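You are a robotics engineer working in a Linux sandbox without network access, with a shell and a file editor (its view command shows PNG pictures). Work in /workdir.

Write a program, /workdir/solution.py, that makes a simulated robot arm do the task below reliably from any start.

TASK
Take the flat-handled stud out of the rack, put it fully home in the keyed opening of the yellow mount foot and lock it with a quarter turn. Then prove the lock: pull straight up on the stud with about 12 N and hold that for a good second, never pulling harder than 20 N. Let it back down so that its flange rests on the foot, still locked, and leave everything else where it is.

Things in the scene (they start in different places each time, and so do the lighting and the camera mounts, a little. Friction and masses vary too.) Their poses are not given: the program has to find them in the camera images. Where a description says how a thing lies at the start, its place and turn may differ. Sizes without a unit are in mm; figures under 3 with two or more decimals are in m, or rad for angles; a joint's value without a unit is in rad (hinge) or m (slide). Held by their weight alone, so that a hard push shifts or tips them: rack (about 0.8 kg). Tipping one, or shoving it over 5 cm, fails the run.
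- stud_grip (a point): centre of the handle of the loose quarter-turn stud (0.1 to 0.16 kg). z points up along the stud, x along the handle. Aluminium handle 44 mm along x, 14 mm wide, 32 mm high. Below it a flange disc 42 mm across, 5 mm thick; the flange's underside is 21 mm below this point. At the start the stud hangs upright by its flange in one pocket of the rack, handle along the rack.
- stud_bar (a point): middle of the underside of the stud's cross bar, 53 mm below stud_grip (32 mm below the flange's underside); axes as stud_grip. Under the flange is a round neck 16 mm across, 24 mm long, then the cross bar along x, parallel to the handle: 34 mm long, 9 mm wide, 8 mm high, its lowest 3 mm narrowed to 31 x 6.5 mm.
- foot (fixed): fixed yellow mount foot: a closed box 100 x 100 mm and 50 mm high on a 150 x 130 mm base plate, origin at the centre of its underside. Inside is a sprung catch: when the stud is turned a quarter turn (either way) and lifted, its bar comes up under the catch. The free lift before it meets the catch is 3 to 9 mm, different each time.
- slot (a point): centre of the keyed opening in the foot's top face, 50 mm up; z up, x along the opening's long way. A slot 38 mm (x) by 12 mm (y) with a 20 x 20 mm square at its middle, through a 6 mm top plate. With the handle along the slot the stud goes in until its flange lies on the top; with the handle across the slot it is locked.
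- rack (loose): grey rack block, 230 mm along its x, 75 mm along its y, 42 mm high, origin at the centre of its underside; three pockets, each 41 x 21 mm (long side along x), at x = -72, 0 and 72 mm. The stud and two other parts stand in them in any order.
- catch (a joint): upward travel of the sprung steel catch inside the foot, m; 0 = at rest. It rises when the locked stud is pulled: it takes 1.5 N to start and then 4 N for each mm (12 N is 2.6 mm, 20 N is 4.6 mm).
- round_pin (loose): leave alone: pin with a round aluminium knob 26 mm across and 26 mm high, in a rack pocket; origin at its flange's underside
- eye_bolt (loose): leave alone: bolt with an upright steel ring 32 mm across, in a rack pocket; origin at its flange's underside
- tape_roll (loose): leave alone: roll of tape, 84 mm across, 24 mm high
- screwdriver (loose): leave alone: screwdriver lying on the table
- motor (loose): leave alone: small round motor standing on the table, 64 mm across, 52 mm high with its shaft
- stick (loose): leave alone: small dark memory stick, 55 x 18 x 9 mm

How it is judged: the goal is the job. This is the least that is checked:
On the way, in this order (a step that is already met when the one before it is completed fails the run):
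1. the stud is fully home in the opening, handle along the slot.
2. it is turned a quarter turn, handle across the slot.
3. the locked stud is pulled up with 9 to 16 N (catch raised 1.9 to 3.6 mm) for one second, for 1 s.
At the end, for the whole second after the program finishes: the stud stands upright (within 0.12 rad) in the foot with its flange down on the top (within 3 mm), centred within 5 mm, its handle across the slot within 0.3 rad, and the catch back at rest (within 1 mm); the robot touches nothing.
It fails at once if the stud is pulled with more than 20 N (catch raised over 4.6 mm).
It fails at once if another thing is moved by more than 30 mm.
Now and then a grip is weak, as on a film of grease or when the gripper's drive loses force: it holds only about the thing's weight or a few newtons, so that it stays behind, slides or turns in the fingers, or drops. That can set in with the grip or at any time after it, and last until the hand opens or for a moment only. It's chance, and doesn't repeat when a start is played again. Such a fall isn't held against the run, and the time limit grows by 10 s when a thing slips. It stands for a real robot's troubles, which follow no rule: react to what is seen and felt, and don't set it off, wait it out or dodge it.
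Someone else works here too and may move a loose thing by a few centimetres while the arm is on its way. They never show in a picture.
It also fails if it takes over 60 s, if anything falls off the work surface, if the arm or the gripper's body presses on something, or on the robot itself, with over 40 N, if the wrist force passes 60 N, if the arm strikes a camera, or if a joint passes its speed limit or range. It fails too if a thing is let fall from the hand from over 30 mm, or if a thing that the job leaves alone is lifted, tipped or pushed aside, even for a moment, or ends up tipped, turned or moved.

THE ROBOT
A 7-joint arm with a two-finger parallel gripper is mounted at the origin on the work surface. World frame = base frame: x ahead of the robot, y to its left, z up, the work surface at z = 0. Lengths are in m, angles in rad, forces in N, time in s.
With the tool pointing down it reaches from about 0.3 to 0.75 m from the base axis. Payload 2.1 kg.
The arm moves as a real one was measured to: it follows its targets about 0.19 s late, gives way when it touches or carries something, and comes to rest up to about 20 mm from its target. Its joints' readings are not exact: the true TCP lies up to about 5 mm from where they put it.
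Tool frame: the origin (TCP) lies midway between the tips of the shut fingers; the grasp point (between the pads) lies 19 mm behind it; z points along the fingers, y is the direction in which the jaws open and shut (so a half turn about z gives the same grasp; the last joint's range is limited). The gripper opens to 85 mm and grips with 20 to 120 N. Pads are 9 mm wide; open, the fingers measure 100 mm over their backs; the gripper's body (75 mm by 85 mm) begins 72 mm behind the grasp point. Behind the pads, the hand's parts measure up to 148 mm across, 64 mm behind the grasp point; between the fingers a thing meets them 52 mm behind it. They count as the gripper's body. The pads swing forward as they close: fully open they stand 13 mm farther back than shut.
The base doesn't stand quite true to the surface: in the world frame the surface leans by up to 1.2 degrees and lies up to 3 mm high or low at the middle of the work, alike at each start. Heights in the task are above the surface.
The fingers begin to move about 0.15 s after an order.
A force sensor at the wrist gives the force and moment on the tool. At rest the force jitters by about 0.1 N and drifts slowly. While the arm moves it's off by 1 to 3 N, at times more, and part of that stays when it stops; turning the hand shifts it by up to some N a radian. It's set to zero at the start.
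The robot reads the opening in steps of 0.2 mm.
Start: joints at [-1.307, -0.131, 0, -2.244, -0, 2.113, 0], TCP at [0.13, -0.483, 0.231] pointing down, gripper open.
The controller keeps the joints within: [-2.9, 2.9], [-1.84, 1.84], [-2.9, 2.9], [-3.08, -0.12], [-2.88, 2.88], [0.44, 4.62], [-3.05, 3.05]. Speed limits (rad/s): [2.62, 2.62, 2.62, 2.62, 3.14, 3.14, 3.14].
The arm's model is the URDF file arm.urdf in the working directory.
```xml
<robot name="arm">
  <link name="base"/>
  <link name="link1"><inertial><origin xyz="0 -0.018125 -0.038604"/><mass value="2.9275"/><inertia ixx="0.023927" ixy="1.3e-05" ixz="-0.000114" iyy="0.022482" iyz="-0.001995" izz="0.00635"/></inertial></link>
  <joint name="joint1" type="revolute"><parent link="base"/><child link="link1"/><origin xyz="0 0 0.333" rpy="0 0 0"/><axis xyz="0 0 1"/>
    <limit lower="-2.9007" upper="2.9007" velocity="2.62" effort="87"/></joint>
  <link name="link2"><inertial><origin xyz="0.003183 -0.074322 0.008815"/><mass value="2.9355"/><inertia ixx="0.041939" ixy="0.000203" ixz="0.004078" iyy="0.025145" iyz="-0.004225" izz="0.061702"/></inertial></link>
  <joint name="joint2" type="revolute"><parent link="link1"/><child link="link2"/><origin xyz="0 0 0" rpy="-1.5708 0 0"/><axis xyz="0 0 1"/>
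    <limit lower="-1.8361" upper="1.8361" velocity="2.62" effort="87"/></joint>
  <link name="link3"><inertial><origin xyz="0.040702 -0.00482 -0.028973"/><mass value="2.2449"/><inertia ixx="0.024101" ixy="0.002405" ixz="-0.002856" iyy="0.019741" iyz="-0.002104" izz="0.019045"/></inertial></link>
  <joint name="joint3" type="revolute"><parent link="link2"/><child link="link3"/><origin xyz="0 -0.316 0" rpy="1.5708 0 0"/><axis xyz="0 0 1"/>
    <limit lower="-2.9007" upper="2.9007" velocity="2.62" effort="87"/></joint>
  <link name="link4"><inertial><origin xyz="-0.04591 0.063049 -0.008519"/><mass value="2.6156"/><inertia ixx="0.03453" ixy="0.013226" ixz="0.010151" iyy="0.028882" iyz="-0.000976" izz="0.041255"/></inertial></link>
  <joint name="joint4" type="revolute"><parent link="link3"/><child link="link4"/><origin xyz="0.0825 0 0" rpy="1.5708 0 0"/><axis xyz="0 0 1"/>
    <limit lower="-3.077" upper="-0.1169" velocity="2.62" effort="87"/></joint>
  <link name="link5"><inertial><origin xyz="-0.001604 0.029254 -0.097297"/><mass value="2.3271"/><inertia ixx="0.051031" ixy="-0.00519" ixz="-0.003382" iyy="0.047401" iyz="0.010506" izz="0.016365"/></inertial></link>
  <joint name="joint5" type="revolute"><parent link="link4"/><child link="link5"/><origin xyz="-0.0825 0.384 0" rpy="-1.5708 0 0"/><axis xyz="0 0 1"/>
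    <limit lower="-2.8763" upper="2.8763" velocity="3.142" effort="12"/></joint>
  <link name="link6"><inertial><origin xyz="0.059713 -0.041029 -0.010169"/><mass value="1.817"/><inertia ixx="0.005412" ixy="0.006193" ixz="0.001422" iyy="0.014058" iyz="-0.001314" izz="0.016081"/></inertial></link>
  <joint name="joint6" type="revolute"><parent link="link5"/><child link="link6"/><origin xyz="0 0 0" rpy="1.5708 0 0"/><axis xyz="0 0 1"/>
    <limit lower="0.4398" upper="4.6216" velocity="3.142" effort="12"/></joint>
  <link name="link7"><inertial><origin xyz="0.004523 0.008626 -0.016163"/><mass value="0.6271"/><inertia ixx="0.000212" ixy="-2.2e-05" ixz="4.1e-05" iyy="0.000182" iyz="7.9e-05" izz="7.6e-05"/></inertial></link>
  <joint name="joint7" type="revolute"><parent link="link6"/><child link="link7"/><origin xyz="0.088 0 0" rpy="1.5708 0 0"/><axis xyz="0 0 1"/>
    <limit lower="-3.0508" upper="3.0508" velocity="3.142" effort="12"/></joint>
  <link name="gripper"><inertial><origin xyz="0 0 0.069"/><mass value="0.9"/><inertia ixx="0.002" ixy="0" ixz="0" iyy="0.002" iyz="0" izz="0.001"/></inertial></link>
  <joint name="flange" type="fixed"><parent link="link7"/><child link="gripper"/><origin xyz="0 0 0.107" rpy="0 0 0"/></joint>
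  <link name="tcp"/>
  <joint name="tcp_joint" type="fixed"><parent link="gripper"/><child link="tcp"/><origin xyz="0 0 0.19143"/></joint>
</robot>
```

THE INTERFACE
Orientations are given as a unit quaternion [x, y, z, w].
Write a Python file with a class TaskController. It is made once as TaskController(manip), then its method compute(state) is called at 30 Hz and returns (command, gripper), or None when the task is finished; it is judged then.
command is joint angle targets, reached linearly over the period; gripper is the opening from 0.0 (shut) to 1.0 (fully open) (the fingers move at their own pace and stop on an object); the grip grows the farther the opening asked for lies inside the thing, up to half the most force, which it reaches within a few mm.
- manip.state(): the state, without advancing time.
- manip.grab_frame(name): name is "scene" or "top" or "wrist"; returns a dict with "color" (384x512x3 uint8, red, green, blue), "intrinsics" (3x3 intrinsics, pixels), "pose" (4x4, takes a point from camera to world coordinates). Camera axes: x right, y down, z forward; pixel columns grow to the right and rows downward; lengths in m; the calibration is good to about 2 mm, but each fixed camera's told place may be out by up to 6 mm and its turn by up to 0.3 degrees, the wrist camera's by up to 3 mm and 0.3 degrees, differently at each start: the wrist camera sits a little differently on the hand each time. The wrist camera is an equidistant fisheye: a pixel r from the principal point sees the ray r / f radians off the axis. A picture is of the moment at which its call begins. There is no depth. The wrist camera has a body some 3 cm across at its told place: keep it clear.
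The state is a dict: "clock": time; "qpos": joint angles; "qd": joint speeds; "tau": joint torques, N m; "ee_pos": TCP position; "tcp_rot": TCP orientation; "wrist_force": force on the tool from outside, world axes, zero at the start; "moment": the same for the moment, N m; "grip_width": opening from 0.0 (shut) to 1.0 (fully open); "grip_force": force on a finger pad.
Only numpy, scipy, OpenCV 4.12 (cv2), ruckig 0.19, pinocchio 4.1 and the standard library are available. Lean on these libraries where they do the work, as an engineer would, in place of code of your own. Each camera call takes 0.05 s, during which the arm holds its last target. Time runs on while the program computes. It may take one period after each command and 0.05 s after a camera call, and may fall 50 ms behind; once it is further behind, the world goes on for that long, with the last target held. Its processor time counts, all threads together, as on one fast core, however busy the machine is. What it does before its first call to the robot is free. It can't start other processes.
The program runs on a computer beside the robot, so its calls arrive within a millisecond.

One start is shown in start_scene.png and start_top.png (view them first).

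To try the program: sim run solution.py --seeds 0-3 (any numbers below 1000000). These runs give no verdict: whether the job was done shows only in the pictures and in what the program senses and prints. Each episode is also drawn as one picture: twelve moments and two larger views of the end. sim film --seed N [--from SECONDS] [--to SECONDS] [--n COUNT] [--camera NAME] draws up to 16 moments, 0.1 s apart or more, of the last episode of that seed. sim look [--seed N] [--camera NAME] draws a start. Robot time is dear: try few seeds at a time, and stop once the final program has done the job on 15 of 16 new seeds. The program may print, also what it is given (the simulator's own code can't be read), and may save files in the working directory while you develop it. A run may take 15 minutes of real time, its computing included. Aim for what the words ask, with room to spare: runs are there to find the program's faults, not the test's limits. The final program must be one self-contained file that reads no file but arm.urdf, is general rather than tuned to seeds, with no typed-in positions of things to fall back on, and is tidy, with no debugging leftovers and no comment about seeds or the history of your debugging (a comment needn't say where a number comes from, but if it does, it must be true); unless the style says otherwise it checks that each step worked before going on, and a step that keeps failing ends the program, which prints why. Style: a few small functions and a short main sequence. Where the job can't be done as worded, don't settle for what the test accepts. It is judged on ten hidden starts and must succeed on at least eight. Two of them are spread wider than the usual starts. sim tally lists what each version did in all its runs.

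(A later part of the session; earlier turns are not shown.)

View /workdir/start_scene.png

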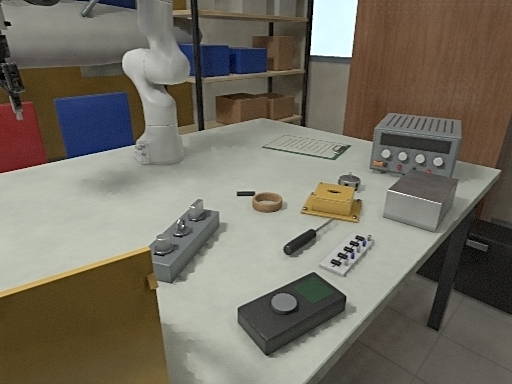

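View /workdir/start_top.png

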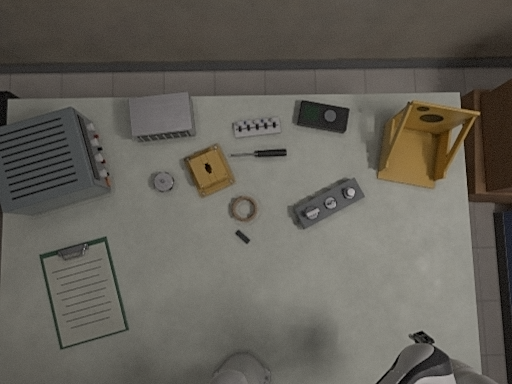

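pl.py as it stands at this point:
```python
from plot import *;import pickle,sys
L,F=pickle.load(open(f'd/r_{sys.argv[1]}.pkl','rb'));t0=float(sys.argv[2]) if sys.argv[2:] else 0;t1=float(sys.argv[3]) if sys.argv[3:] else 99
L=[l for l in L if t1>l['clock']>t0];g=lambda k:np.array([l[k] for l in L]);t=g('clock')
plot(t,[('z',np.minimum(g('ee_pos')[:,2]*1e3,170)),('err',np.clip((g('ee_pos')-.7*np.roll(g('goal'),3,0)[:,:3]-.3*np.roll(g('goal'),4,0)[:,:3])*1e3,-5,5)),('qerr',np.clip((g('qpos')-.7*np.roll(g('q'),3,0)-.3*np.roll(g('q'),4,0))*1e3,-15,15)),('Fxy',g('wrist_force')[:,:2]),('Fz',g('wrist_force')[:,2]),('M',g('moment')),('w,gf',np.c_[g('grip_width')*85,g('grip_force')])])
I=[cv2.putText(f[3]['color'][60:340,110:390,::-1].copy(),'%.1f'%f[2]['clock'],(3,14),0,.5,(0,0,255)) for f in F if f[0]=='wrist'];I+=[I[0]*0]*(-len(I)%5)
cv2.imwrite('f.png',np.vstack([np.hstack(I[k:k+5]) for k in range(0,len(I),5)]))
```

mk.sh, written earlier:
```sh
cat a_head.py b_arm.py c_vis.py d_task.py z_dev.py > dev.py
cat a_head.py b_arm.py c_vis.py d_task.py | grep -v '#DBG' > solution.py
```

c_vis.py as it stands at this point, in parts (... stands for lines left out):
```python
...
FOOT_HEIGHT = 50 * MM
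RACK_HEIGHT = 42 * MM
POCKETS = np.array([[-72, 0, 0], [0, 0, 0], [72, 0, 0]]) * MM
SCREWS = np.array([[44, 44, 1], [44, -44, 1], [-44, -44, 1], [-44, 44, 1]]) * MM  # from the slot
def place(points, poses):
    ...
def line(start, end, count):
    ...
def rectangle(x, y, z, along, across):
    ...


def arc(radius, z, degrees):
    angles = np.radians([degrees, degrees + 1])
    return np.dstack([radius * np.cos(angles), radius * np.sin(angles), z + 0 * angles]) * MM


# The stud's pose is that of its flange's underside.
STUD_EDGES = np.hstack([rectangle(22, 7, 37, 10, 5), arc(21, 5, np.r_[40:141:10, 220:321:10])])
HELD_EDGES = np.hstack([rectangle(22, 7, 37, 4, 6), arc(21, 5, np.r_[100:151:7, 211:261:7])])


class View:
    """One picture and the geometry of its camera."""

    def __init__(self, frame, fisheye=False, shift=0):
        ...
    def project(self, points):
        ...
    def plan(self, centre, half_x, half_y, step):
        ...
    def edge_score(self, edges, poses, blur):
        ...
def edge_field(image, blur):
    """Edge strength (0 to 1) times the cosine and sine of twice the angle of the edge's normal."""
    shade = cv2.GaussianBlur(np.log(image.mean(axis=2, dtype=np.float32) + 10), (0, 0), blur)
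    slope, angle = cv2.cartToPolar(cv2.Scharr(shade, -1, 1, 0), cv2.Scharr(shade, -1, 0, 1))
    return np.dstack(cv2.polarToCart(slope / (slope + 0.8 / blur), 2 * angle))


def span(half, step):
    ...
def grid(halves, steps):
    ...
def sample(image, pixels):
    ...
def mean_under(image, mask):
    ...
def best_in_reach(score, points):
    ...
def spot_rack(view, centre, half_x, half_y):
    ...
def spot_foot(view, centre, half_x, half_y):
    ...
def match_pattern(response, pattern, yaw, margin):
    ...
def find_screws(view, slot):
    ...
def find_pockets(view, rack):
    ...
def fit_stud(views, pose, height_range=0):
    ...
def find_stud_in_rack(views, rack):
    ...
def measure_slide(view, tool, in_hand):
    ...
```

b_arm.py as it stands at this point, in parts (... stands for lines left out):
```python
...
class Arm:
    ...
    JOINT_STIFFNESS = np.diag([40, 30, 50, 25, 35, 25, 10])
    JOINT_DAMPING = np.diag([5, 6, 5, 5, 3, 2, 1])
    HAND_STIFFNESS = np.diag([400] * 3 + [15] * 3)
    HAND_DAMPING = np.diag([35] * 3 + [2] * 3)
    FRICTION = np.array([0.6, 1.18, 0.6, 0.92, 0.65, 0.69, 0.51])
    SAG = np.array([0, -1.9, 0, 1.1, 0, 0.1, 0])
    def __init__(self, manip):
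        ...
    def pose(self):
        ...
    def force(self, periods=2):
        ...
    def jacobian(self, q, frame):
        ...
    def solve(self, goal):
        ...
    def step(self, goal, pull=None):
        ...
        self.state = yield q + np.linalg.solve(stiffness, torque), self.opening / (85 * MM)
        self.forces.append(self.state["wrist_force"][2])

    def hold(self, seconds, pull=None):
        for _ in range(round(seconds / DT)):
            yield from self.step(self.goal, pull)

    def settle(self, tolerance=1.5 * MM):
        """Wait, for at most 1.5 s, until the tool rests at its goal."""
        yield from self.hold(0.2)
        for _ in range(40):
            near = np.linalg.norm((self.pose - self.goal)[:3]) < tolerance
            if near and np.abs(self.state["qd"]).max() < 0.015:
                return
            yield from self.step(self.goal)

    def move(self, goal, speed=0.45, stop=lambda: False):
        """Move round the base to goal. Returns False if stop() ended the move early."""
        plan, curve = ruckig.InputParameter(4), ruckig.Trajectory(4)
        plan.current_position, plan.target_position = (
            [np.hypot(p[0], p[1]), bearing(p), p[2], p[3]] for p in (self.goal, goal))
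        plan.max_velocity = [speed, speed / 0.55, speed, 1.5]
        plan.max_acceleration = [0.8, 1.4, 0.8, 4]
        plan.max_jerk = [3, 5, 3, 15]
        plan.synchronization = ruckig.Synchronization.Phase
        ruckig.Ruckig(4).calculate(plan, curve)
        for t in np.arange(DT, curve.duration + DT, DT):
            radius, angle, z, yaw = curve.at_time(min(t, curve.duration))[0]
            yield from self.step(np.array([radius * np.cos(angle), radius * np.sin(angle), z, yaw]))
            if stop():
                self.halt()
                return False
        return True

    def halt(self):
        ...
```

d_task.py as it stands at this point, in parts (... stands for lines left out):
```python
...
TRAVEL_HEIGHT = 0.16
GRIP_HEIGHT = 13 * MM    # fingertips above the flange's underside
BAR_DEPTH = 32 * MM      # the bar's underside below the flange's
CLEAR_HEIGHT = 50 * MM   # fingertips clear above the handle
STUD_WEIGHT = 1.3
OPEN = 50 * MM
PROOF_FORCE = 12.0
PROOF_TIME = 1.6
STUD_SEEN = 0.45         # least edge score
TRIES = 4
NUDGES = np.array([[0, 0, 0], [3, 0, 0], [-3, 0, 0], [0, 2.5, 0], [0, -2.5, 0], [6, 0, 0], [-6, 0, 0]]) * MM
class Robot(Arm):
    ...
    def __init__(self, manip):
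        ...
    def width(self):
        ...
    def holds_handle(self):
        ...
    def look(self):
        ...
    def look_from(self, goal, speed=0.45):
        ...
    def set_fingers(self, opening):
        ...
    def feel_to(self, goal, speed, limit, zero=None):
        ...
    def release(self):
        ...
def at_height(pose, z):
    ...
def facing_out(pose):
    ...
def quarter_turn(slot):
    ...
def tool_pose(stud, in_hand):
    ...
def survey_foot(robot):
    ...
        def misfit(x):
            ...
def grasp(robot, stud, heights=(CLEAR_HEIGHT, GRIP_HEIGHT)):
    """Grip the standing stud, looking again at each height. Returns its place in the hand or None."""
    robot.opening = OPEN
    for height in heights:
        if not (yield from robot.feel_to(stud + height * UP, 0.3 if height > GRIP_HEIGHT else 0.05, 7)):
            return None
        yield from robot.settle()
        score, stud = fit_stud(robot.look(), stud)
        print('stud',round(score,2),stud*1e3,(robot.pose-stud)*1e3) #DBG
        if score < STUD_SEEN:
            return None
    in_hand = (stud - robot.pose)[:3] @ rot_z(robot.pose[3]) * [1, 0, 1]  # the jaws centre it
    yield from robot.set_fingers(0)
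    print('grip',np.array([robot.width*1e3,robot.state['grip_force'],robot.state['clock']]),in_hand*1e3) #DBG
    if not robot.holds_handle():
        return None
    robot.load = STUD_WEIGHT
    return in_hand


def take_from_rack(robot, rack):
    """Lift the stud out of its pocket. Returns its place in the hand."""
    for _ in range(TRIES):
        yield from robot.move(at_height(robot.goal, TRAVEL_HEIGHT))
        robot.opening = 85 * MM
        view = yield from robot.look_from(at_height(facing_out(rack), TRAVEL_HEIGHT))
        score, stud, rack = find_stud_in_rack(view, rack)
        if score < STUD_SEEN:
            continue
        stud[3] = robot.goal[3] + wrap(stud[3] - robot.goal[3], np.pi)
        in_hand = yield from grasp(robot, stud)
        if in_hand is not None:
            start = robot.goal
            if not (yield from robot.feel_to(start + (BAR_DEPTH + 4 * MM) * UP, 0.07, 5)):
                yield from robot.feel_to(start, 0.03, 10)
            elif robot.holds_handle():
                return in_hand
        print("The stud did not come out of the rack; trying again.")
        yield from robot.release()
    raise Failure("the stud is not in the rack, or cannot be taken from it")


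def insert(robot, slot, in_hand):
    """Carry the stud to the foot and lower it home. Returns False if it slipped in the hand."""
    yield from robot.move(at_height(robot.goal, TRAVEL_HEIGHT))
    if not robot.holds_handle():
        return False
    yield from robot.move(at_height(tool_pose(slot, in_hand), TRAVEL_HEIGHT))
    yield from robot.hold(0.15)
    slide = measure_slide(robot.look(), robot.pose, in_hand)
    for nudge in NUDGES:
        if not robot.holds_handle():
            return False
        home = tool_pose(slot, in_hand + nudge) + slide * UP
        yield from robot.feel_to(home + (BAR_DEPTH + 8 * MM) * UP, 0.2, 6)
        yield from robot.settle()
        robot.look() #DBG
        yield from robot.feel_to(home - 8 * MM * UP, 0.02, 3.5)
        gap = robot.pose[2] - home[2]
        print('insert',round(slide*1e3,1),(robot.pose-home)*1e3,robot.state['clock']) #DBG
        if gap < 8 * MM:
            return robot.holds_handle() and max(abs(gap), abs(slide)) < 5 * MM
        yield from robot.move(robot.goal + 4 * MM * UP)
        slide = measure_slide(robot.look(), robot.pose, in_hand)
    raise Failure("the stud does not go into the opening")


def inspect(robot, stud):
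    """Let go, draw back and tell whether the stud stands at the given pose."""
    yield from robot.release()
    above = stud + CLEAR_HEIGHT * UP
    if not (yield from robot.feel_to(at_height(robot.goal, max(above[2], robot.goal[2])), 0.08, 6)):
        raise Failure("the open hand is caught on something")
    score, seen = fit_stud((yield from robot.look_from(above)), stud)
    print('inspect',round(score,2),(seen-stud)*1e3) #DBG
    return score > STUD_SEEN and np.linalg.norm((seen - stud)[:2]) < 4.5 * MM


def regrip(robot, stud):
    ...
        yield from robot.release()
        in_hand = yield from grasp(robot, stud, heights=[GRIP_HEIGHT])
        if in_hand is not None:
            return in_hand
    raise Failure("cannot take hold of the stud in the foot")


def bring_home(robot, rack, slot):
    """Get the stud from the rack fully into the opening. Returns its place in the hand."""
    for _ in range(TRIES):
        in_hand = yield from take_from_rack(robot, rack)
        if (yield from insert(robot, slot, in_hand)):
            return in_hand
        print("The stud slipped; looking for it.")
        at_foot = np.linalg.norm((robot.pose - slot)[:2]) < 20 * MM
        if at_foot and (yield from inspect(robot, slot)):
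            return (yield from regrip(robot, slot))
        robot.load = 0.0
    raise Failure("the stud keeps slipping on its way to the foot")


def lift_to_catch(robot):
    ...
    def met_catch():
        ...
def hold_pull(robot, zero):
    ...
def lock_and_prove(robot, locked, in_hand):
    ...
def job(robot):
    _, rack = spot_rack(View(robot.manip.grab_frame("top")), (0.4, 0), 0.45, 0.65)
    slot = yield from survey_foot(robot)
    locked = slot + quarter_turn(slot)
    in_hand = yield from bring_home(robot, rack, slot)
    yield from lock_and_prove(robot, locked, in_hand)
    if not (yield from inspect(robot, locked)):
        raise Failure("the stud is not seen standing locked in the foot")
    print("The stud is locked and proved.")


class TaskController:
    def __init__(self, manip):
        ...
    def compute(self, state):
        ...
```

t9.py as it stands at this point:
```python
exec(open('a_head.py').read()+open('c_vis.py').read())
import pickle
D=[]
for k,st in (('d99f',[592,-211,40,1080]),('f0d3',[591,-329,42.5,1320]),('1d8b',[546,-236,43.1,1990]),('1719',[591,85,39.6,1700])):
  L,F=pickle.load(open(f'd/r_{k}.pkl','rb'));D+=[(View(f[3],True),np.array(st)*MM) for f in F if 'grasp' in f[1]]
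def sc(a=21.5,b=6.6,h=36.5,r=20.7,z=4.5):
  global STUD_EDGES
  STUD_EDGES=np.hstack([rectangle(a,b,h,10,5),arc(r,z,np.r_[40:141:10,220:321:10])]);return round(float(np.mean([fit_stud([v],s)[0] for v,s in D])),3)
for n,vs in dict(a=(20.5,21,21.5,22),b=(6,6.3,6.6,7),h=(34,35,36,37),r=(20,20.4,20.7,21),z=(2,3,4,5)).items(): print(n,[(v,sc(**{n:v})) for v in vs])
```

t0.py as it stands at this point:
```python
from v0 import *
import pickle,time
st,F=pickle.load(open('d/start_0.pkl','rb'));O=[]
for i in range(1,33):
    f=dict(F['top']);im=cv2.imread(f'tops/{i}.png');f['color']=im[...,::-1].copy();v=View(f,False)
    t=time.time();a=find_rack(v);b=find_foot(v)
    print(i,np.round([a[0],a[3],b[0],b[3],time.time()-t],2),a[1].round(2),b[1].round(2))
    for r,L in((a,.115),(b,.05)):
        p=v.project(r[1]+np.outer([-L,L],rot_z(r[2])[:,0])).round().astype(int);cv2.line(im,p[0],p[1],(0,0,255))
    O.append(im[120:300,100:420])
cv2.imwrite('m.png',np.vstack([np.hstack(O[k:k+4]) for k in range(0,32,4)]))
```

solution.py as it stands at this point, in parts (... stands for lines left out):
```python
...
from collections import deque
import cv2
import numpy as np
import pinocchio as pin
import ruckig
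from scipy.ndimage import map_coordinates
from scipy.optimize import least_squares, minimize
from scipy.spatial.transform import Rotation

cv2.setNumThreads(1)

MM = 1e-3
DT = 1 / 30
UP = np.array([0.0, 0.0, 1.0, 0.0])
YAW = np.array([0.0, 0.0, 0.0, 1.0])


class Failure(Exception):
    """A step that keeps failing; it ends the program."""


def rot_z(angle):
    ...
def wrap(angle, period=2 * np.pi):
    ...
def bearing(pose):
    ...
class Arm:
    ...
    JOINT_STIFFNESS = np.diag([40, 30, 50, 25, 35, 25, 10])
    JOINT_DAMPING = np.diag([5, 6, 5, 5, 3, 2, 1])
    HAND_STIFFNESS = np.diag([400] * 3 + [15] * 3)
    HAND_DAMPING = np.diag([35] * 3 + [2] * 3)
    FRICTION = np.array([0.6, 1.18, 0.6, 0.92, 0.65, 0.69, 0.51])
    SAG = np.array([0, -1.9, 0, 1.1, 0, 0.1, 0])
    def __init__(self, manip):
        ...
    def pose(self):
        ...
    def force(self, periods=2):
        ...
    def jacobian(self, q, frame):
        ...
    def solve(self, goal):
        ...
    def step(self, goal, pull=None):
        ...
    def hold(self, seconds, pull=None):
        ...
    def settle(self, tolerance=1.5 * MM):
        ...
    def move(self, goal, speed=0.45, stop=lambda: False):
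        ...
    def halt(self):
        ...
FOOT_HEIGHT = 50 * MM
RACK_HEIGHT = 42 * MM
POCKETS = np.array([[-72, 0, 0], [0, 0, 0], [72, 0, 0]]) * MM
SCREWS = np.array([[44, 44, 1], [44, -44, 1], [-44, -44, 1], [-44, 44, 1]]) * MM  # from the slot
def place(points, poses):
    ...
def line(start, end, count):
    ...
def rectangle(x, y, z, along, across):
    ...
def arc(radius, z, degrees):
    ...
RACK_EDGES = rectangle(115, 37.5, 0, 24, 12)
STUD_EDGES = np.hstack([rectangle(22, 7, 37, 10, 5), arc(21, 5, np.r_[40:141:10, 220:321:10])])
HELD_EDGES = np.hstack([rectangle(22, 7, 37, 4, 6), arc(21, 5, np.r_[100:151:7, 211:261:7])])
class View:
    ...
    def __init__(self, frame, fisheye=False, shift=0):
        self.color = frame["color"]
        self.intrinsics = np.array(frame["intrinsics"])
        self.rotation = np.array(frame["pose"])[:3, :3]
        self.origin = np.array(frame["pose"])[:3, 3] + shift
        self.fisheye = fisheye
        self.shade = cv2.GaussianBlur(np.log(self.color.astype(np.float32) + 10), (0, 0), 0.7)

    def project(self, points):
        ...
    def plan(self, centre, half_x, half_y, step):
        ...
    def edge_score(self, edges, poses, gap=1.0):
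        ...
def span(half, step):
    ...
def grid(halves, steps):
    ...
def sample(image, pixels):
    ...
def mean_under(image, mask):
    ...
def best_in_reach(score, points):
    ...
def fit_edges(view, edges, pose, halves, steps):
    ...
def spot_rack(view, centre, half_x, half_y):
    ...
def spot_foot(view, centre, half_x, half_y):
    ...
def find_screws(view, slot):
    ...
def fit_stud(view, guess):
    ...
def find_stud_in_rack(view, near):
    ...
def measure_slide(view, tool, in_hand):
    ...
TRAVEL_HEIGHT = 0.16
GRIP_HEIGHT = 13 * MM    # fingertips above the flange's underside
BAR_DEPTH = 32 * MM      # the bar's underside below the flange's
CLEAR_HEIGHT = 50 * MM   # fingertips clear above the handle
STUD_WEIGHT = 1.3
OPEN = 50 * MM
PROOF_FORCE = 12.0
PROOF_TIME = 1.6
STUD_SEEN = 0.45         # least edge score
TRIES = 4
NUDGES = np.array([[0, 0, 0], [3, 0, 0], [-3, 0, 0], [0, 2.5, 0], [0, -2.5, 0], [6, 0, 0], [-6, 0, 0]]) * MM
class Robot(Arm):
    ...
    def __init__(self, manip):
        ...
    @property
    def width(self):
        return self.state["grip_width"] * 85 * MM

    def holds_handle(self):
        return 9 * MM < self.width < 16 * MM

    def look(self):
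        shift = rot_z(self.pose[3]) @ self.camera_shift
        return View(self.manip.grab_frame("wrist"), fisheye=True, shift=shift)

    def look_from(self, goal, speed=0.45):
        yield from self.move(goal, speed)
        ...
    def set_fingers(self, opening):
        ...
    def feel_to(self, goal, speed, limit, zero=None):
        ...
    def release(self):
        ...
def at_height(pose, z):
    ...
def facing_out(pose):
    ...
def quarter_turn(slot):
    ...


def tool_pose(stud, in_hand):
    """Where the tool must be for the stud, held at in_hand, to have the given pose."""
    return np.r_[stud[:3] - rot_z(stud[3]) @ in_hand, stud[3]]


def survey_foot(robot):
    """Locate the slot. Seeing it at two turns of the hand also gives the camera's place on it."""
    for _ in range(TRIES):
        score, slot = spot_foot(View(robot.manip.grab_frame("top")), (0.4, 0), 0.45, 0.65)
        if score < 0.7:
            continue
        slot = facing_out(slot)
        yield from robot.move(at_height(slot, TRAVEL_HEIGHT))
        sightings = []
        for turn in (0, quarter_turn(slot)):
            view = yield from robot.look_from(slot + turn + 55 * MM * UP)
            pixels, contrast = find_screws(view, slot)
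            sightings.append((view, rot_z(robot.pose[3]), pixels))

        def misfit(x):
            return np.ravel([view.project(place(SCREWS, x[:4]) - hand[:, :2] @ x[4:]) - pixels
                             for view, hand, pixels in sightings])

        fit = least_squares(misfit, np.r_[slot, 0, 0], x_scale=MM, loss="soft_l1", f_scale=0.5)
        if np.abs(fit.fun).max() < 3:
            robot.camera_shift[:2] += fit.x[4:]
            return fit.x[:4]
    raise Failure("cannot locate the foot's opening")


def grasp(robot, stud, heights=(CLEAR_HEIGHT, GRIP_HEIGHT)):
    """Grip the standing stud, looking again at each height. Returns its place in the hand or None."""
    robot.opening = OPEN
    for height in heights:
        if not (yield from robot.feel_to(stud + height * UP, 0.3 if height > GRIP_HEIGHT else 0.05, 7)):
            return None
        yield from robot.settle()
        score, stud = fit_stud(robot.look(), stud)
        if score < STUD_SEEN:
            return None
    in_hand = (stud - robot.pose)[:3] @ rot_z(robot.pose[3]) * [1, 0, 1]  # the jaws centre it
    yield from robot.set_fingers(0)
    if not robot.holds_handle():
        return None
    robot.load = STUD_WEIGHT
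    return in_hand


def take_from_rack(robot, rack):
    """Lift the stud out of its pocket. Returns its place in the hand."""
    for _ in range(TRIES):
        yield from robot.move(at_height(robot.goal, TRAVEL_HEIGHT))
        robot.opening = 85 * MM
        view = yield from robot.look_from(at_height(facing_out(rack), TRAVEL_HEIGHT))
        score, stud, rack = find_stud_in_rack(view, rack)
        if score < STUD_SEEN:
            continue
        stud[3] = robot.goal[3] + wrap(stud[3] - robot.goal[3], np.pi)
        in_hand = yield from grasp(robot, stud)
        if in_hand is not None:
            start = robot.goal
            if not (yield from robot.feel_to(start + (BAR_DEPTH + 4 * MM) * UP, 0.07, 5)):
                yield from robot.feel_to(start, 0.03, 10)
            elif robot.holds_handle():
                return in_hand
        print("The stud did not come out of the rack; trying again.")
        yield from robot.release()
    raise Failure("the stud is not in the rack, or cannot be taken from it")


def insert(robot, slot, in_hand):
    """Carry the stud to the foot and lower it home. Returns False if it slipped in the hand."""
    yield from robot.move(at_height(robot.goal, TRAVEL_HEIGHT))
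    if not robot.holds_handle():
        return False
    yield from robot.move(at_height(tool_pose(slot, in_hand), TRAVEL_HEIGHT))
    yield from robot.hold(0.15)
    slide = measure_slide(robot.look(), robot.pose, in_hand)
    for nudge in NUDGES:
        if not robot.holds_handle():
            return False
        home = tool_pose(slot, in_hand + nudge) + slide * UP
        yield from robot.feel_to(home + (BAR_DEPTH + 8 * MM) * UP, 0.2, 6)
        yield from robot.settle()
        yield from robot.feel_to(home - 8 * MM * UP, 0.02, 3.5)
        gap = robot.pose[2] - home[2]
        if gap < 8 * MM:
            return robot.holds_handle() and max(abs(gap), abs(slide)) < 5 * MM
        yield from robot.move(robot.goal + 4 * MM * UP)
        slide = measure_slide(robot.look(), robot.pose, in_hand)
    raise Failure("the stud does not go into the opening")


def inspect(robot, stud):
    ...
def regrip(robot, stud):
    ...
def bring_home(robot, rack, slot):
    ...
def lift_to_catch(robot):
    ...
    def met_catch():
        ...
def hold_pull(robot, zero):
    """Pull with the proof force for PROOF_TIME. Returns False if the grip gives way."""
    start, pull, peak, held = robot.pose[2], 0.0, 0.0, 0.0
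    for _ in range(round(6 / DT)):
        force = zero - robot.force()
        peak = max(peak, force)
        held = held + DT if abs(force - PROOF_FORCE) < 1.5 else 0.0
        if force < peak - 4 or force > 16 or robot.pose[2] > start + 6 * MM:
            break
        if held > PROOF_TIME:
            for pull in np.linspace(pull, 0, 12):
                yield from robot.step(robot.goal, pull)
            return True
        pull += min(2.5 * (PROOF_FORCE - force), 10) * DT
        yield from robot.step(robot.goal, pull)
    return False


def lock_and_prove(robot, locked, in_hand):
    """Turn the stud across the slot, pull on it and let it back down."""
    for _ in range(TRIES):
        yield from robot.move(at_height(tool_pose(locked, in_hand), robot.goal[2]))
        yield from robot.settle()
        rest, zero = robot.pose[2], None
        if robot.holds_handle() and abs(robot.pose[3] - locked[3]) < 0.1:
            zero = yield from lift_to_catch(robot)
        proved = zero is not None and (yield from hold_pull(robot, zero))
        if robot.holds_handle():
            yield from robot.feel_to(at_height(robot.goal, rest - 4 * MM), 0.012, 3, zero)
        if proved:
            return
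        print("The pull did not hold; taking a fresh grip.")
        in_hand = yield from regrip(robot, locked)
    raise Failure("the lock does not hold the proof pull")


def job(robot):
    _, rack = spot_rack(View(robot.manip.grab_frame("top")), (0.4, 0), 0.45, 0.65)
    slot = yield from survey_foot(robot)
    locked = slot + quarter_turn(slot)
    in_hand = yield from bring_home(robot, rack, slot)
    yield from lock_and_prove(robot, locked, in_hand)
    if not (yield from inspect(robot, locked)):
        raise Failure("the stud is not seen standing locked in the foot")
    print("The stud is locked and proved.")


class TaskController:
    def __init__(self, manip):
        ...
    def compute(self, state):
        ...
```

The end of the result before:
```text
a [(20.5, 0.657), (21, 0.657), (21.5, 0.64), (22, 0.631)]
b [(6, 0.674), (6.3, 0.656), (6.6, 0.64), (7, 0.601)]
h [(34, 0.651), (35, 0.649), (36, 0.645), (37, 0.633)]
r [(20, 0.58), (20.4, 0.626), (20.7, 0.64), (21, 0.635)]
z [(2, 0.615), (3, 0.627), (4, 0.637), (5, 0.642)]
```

```bash
cd /workdir; python3 - <<'E'
s=open('c_vis.py').read()
s=s.replace("rectangle(22, 7, 37,","rectangle(21, 6.2, 36.5,").replace("arc(21, 5,","arc(20.8, 4.7,").replace("flange's underside.\n","flange's underside. Its bevelled edges show a little inside.\n")
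open('c_vis.py','w').write(s)
s=open('b_arm.py').read()
s=s.replace('''        plan, curve =''','''        if not 0.26 < np.hypot(goal[0], goal[1]) < 0.79:
            raise Failure(f"{goal[:3].round(3)} is out of reach")
        plan, curve =''')
s=s.replace("def settle(self, tolerance=1.5 * MM)","def settle(self)").replace("< tolerance","< 2 * MM")
open('b_arm.py','w').write(s)
s=open('d_task.py').read()
s=s.replace("fit_stud(robot.look(), stud)","fit_stud([robot.look()], stud)").replace("fit_stud((yield from robot.look_from(above)), stud)","fit_stud([(yield from robot.look_from(above))], stud)")
a=s.index("        view = yield from robot.look_from(at_height(facing_out");b=s.index("        if score < STUD_SEEN:\n            continue")
s=s[:a]+'''        views = []
        for side in (1, -1):  # a view from either side gives the stud's height
            aside = np.r_[rot_z(rack[3]) @ [0, 40 * MM * side, 0], 0]
            views.append((yield from robot.look_from(at_height(rack + aside, TRAVEL_HEIGHT))))
        before, rack = (find_pockets(view, rack) for view in views)
        if np.linalg.norm((rack - before)[:2]) > 8 * MM:
            print("The rack has moved; looking again.")
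            continue
        score, stud = find_stud_in_rack(views, rack)
'''+s[b:]
s=s.replace("        stud[3] = robot.goal[3] + wrap(stud[3] - robot.goal[3], np.pi)\n","").replace("bring_home(robot, rack, slot)\n","bring_home(robot, facing_out(rack), slot)\n")
open('d_task.py','w').write(s)
E
sh mk.sh; python3 - <<'E'
exec(open('/workdir/a_head.py').read()+open('/workdir/b_arm.py').read())
class M:
    def state(s): return dict(qpos=np.array([0,-.131,0,-2.244,0,2.113,0]),ee_pos=np.array([.5,0,.23]),tcp_rot=[1,0,0,0])
for z in (.05,.1,.16):
    a=Arm(M())
    try:
      for r in np.arange(.5,.84,.01):
        a.path.append(a.solve(np.array([r,0,z,0])))
        if r>.735: print(z,round(r,2),a.path[-1][[1,3,5]].round(2),end='; ')
    except Failure: pass
    print()
E
sim run dev.py --seeds 3,5,6,7
```

```text
0.05 0.74 [ 0.81 -1.34  2.15]; 0.05 0.75 [ 0.85 -1.27  2.12]; 0.05 0.76 [ 0.89 -1.2   2.09]; 0.05 0.77 [ 0.94 -1.12  2.05]; 0.05 0.78 [ 0.99 -1.02  2.01]; 0.05 0.79 [ 1.05 -0.91  1.96]; 0.05 0.8 [ 1.14 -0.75  1.89]; 0.05 0.81 [ 1.27 -0.51  1.78]; 0.05 0.82 [ 1.44 -0.21  1.64]; 0.05 0.83 [ 0.92 -1.15  2.07]; 
0.1 0.74 [ 0.75 -1.32  2.07]; 0.1 0.75 [ 0.79 -1.25  2.04]; 0.1 0.76 [ 0.83 -1.17  2.01]; 0.1 0.77 [ 0.88 -1.09  1.97]; 0.1 0.78 [ 0.93 -0.99  1.93]; 0.1 0.79 [ 1.   -0.87  1.87]; 0.1 0.8 [ 1.1  -0.69  1.79]; 0.1 0.81 [ 0.99 -0.91  1.89]; 0.1 0.82 [ 1.5  -0.36  1.86]; 0.1 0.83 [ 0.89 -1.09  1.98]; 
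0.16 0.74 [ 0.69 -1.26  1.95]; 0.16 0.75 [ 0.73 -1.19  1.92]; 0.16 0.76 [ 0.78 -1.1   1.89]; 0.16 0.77 [ 0.84 -1.01  1.85]; 0.16 0.78 [ 0.9  -0.89  1.8 ]; 0.16 0.79 [ 0.99 -0.73  1.73]; 0.16 0.8 [ 1.2  -0.36  1.56]; 0.16 0.81 [ 1.29 -0.19  1.49]; 0.16 0.82 [ 0.88 -0.96  1.84]; 0.16 0.83 [ 0.9  -0.94  1.84]; 
seed 3: ran (31.31 s, 0.69 s of it while the program computed)
  peaks (forces smoothed over 0.04 s; joint_speed as a share of its limit): {'wrist_N': 13.18, 'joint_speed': 0.49}
  printed:
    screws 0.1758902
    screws 0.13633347
    foot [ 569.  -346.3   53.    81.5    0.6    0.1] 0.5928836136039877
    rack [ 574.    79.8   42.  1249. ] [0.42, 0.74, 0.28] [ 572.5   80.7   38.3 1249. ]
    stud 0.77 [ 571.4   81.7   38.3 1276.4] [  1.9  -1.6  50.3 -29.3]
    stud 0.8 [ 570.8   82.    38.3 1276.4] [ 1.2 -1.  12.8 -1.3]
    grip [11.4 60.9 13.5] [  0.6   0.  -12.8]
    insert 0.0 [ 0.5 -0.2 -0.6  1. ] 20.5583
    catch [-1.5 -1.5 -1.5 -1.9 -1.7 -1.4 -1.5 -1.7 -1.8 -1.8 -1.8] 5.3
    pull [13.1 12.2 12.   2.7 27. ]
    down 0.1
    inspect 0.52 [ -0.8   1.    0.  -13. ]
    The stud is locked and proved.
    d/r_2a24.pkl
seed 5: ran (32.37 s, 0.72 s of it while the program computed)
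  peaks (forces smoothed over 0.04 s; joint_speed as a share of its limit): {'wrist_N': 12.98, 'joint_speed': 0.49}
  printed:
    screws 0.11795598
    screws 0.12529427
    foot [ 517.5 -304.5   50.1 -217.     2.8   -0.8] 0.6449039838701651
    rack [ 545.   271.    42.  1426.3] [0.37, 0.28, 0.72] [ 554.6  345.7   31.  1426.3]
    stud 0.81 [ 553.3  346.6   31.  1439.2] [  1.8  -0.7  49.7 -14.3]
    stud 0.74 [ 552.6  346.8   31.  1437.8] [ 1.5 -0.9 12.6 -0.3]
    grip [11.6 61.4 13.8] [  0.7   0.  -12.6]
    insert -1.5 [ 1.2 -0.7 -1.7  0.9] 21.6583
    catch [-0.8 -1.2 -0.7 -1.1 -1.1 -1.3 -1.2 -1.2 -1.2] 6.6
    pull [13.1 12.1 11.9  2.6 28.1]
    down 1.8
    inspect 0.57 [  0.5   1.    0.  -21.6]
    The stud is locked and proved.
    d/r_0dbc.pkl
seed 6: ran (32.65 s, 0.73 s of it while the program computed)
  peaks (forces smoothed over 0.04 s; joint_speed as a share of its limit): {'wrist_N': 13.5, 'joint_speed': 0.49}
  printed:
    screws 0.14041752
    screws 0.12805325
    foot [ 547.    39.6   48.6 -122.7    0.2   -0.8] 0.825662479286791
    rack [  492.2  -289.5    42.  -1645.8] [0.36, 0.27, 0.71] [  490.3  -361.4    46.3 -1645.8]
    stud 0.68 [  489.9  -360.1    46.3 -1660.2] [ 1.7 -2.7 49.7 15.1]
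    stud 0.62 [  489.9  -359.5    46.3 -1673.2] [-0.5 -1.7 12.6 11.4]
    grip [11.1 60.7 14.4] [ -1.8   0.  -12.6]
    insert 0.0 [ 0.5 -0.3  1.5 -1.3] 21.3
    catch [-1.5 -1.4 -1.2 -1.1 -1.3 -1.3 -1.3 -1.3 -1.4 -1.1 -1.6] 7.1
    pull [13.8 12.1 11.9  2.8 27.9]
    down -0.0
    inspect 0.45 [ 0.9  1.4  0.  33.6]
    The stud is locked and proved.
    d/r_82bc.pkl
seed 7: ran (31.66 s, 0.68 s of it while the program computed)
  peaks (forces smoothed over 0.04 s; joint_speed as a share of its limit): {'wrist_N': 14.04, 'joint_speed': 0.49}
  printed:
    screws 0.16361952
    screws 0.11987853
    foot [ 476.5 -234.9   50.9 -272.6    0.3    0.7] 0.6800735096767312
    rack [ 615.   124.    42.  1570.8] [0.37, 0.74, 0.22] [ 614.   124.1   38.  1585.2]
    stud 0.7 [ 612.9  124.6   38.  1563.6] [ 1.4 -1.3 50.  19.2]
    stud 0.6 [ 612.   125.    38.  1563.6] [ 1.2 -1.  12.5 -0.8]
    grip [11.4 60.9 14.1] [  1.    0.  -12.5]
    insert 0.5 [ 1.  -0.5  2.   0.3] 21.1417
    catch [-1.9 -1.9 -1.8 -1.9 -1.9 -2.2 -1.9 -1.7 -2. ] 3.1
    pull [14.1 12.2 12.   2.9 27.3]
    down -0.1
    inspect 0.5 [ 0.1 -1.4  0.  36. ]
    The stud is locked and proved.
    d/r_1cd2.pkl
seed 3 drawn, picture: /workdir/pics/film_13_3.png
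seed 5 drawn, picture: /workdir/pics/film_13_5.png
seed 6 drawn, picture: /workdir/pics/film_13_6.png
seed 7 drawn, picture: /workdir/pics/film_13_7.png
4 run
```

```bash
cd /workdir; python3 pl.py 0dbc 18
```

View /workdir/m.png

View /workdir/pics/film_13_6.png

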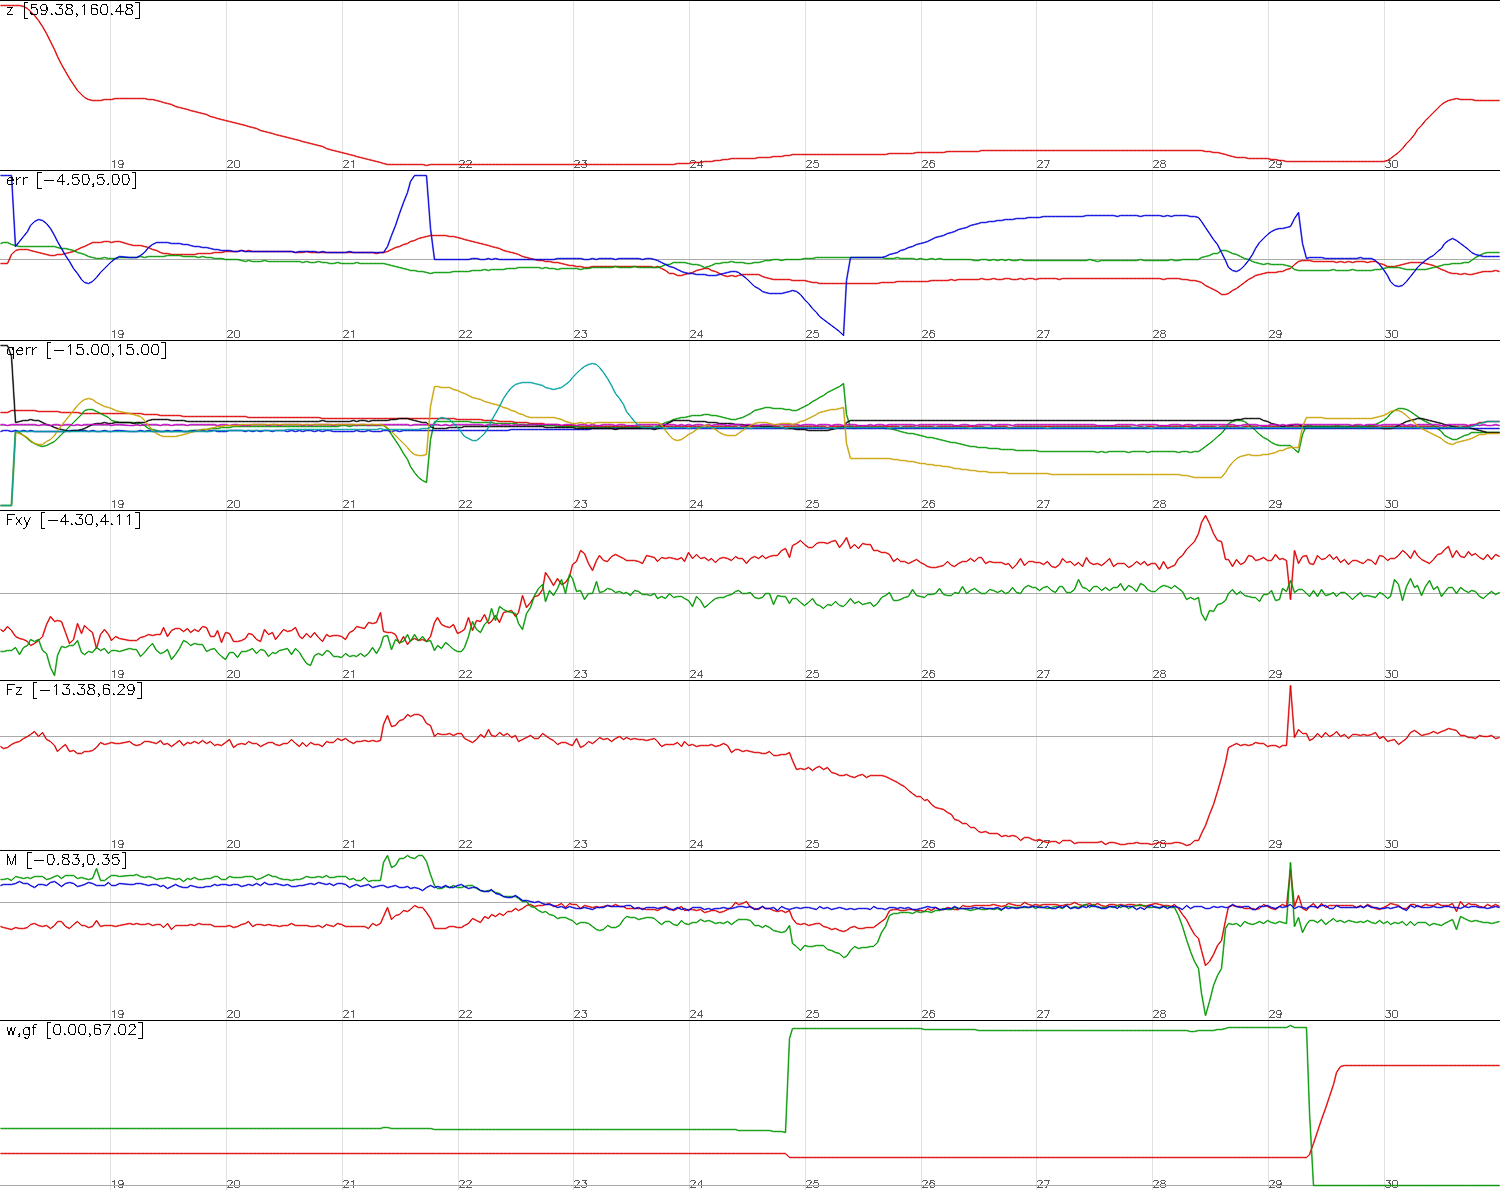

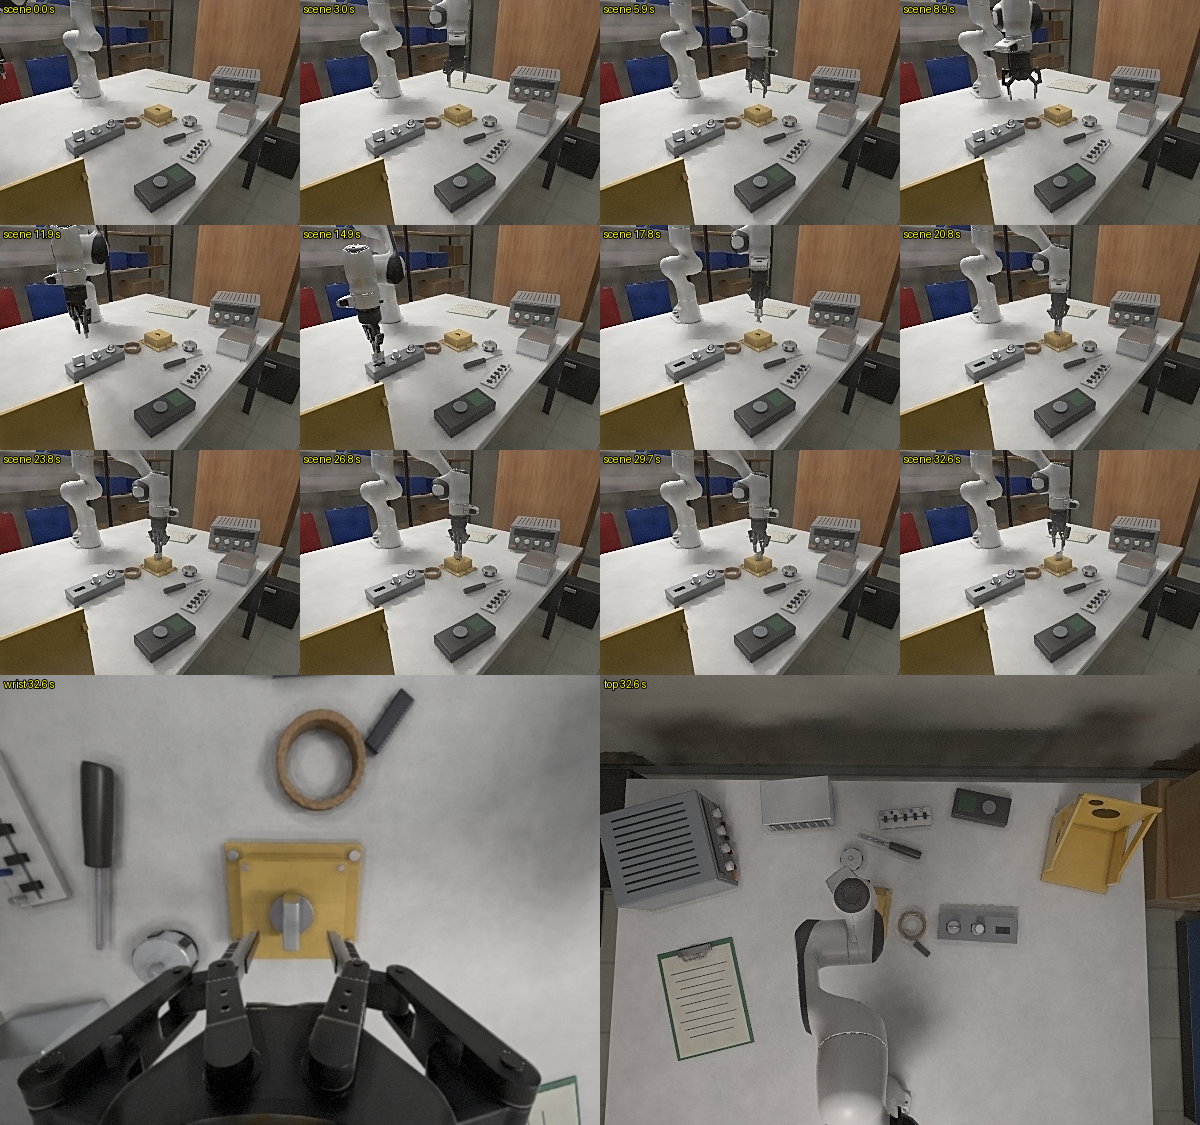

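```bash
cd /workdir; python3 - <<'E'
def cut(s,a,b,new):
    i=s.index(a);j=s.index(b,i);return s[:i]+new+s[j:]
s=open('c_vis.py').read()
s=cut(s,"    shade = cv2.GaussianBlur","    return np.dstack(cv2.polarToCart",'''    shade = cv2.GaussianBlur(np.log(image.astype(np.float32) + 10), (0, 0), blur)
    slope, angle = cv2.cartToPolar(cv2.Scharr(shade, -1, 1, 0), cv2.Scharr(shade, -1, 0, 1))
    channel = slope.argmax(axis=2, keepdims=True)
    slope, angle = (np.take_along_axis(a, channel, axis=2) for a in (slope, angle))
''')
open('c_vis.py','w').write(s)
s=open('d_task.py').read()
s=s.replace("    def look(self):",'''    def holds_firmly(self):
        return self.holds_handle() and self.state["grip_force"] > 45

    def look(self):''')
s=s.replace('''    in_hand = (stud - robot.pose)''','''    if np.linalg.norm((stud - robot.pose)[:2]) > 3 * MM:
        yield from robot.move(stud + GRIP_HEIGHT * UP)
        yield from robot.settle()
    in_hand = (stud - robot.pose)''')
s=cut(s,"def take_from_rack","def insert",'''def survey_rack(robot, rack):
    """Look at the rack from either side. Returns the stud's pose (None if not seen) and the rack's."""
    yield from robot.move(at_height(robot.goal, TRAVEL_HEIGHT))
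    robot.opening = FULL_OPENING
    views = []
    for side in (40 * MM, -40 * MM):
        aside = np.r_[rot_z(rack[3]) @ [0, side, 0], 0]
        views.append((yield from robot.look_from(at_height(rack + aside, TRAVEL_HEIGHT))))
    before, rack = (find_pockets(view, rack) for view in views)
    score, stud = find_stud_in_rack(views, rack)
    still = np.linalg.norm((rack - before)[:2]) < 8 * MM
    return (stud if still and score > STUD_SEEN else None), rack


def lift_out(robot, in_hand):
    """Lift the stud out of its pocket. If it sticks or slips, lower it again and return False."""
    start = robot.goal
    free = yield from robot.feel_to(start + (BAR_DEPTH + 4 * MM) * UP, 0.07, 5)
    slide = measure_slide(robot.look(), robot.pose, in_hand)
    print('lift',free,round(slide*1e3,1),round(robot.state['grip_force'])) #DBG
    if free and robot.holds_firmly() and slide < 5 * MM:
        return True
    if robot.holds_handle():
        yield from robot.feel_to(start, 0.035, 5, zero=None if free else robot.force() + 5)
    return False


def take_from_rack(robot, rack):
    """Find the stud and lift it out. Returns its place in the hand."""
    for _ in range(TRIES):
        stud, rack = yield from survey_rack(robot, rack)
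        trouble = "the stud is not seen standing in the rack"
        if stud is not None:
            in_hand = yield from grasp(robot, stud)
            if in_hand is not None and (yield from lift_out(robot, in_hand)):
                return in_hand
            trouble = "the stud was not where it had been seen" if in_hand is None else "the stud stuck or slipped"
            yield from robot.release()
        print(f"At the rack: {trouble}.")
    raise Failure(trouble)


''')
s=s.replace('''    start = robot.goal
    free =''','''    start, zero = robot.goal, robot.force(5)
    free =''').replace("zero=None if free else robot.force() + 5","zero")
s=s.replace("return robot.holds_handle() and max(","return robot.holds_firmly() and max(").replace("if robot.holds_handle() and abs(robot.pose[3]","if robot.holds_firmly() and abs(robot.pose[3]")
s=s.replace("* 85 * MM","* FULL_OPENING").replace("robot.pose[2], 0.0, 0.0, 0.0","robot.pose[2], 2.0, 0.0, 0.0").replace("        robot.look() #DBG\n","")
open('d_task.py','w').write(s)
s=open('b_arm.py').read();s=s.replace("(85 * MM)","FULL_OPENING").replace("85 * MM","FULL_OPENING");open('b_arm.py','w').write(s)
s=open('a_head.py').read();s=s.replace("DT = 1 / 30\n","DT = 1 / 30\nFULL_OPENING = 85 * MM\n");open('a_head.py','w').write(s)
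E
sh mk.sh
cat > t10.py <<'E'
exec(open('solution.py').read())
import pickle
for k in('2a24','0dbc','82bc','1cd2','f0d3','d99f'):
  L,F=pickle.load(open(f'd/r_{k}.pkl','rb'));t=np.array([l['clock'] for l in L]);n=0
  for f in F:
    if 'inspect' in f[1] or 'grasp' in f[1]:
      g=L[np.searchsorted(t,f[2]['clock'])-1]['goal'];v=View(f[3],True,rot_z(g[3])@f[4]);p=g-UP*[.05,.013,.05][n];n+=1
      print([round(float(fit_stud([v],p+d)[0]),2) for d in (0,YAW*1.57,np.r_[rot_z(g[3])[:,0]*.02,0])],end=' ')
    if 'survey_foot' in f[1] and f[0]=='wrist':
      g=L[np.searchsorted(t,f[2]['clock'])-1]['goal'];print('empty',round(float(fit_stud([View(f[3],True)],g-UP*.055)[0]),2),end=' ')
  print()
E
python3 t10.py
for s in $(seq 33 110); do p=$(sim look --seed $s --camera top | awk '{print $2}'); cp $p tops/$s.png; done
cat > t11.py <<'E'
exec(open('solution.py').read())
import pickle
st,F=pickle.load(open('d/start_0.pkl','rb'));B=best_in_reach;R=[]
for i in range(1,111):
    f=dict(F['top']);im=cv2.imread(f'tops/{i}.png');f['color']=im[...,::-1].copy();v=View(f)
    best_in_reach=B;a=spot_rack(v,(.4,0),.45,.65);b=spot_foot(v,(.4,0),.45,.65)
    best_in_reach=lambda s,p:B(np.where(np.linalg.norm(p-a[1][:3],axis=2)>.1,s,-9),p);c=spot_rack(v,(.4,0),.45,.65)
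    for r,L,col in((a,.115,(0,0,255)),(b,.05,(0,0,255)),(c,.115,(255,0,0))):
        p=v.project(r[1][:3]+np.outer([-L,L],rot_z(r[1][3])[:,0])).round().astype(int);cv2.line(im,p[0],p[1],col)
    R.append((a[0]-c[0],i,a[0],b[0],cv2.putText(im[80:320,60:460].copy(),f'{i} {a[0]:.2f} {c[0]:.2f}',(5,230),0,.6,(0,0,255)),a[1],b[1]))
R.sort(key=lambda r:r[0]);print(min(r[2] for r in R),min(r[3] for r in R))
for k,o in((5,np.pi/2),(6,0)):
  P=np.array([[*r[k][:2],np.hypot(*r[k][:2]),wrap(r[k][3]-o,np.pi)] for r in R]);print(P.min(0).round(2),[R[i][1] for i in P.argmin(0)],P.max(0).round(2),[R[i][1] for i in P.argmax(0)])
cv2.imwrite('m.png',np.vstack([np.hstack([r[4] for r in R[k:k+4]]) for k in (0,4,8)]))
E
python3 t11.py
```

View /workdir/m.png

```text
empty 0.24 empty 0.16 [0.78, 0.18, 0.37] [0.81, 0.22, 0.19] [0.72, 0.19, 0.38] 
empty 0.24 empty 0.17 [0.81, 0.16, 0.24] [0.74, 0.23, 0.23] [0.73, 0.17, 0.39] 
empty 0.21 empty 0.15 [0.69, 0.23, 0.17] [0.63, 0.25, 0.14] [0.69, 0.2, 0.32] 
empty 0.24 empty 0.13 [0.71, 0.18, 0.39] [0.61, 0.26, 0.31] [0.69, 0.15, 0.36] 
empty 0.27 empty 0.17 [0.73, 0.12, 0.26] [0.71, 0.15, 0.29] [0.78, 0.21, 0.33] 
empty 0.24 empty 0.16 [0.67, 0.22, 0.25] [0.63, 0.24, 0.19] [0.68, 0.16, 0.37] 
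0.27622902 1.1110779
[ 0.42 -0.39  0.44 -0.79] [17, 29, 22, 24] [0.69 0.5  0.77 0.7 ] [41, 74, 74, 91]
[ 0.42 -0.39  0.43 -0.51] [98, 64, 92, 89] [0.68 0.3  0.73 0.51] [108, 96, 64, 97]
```

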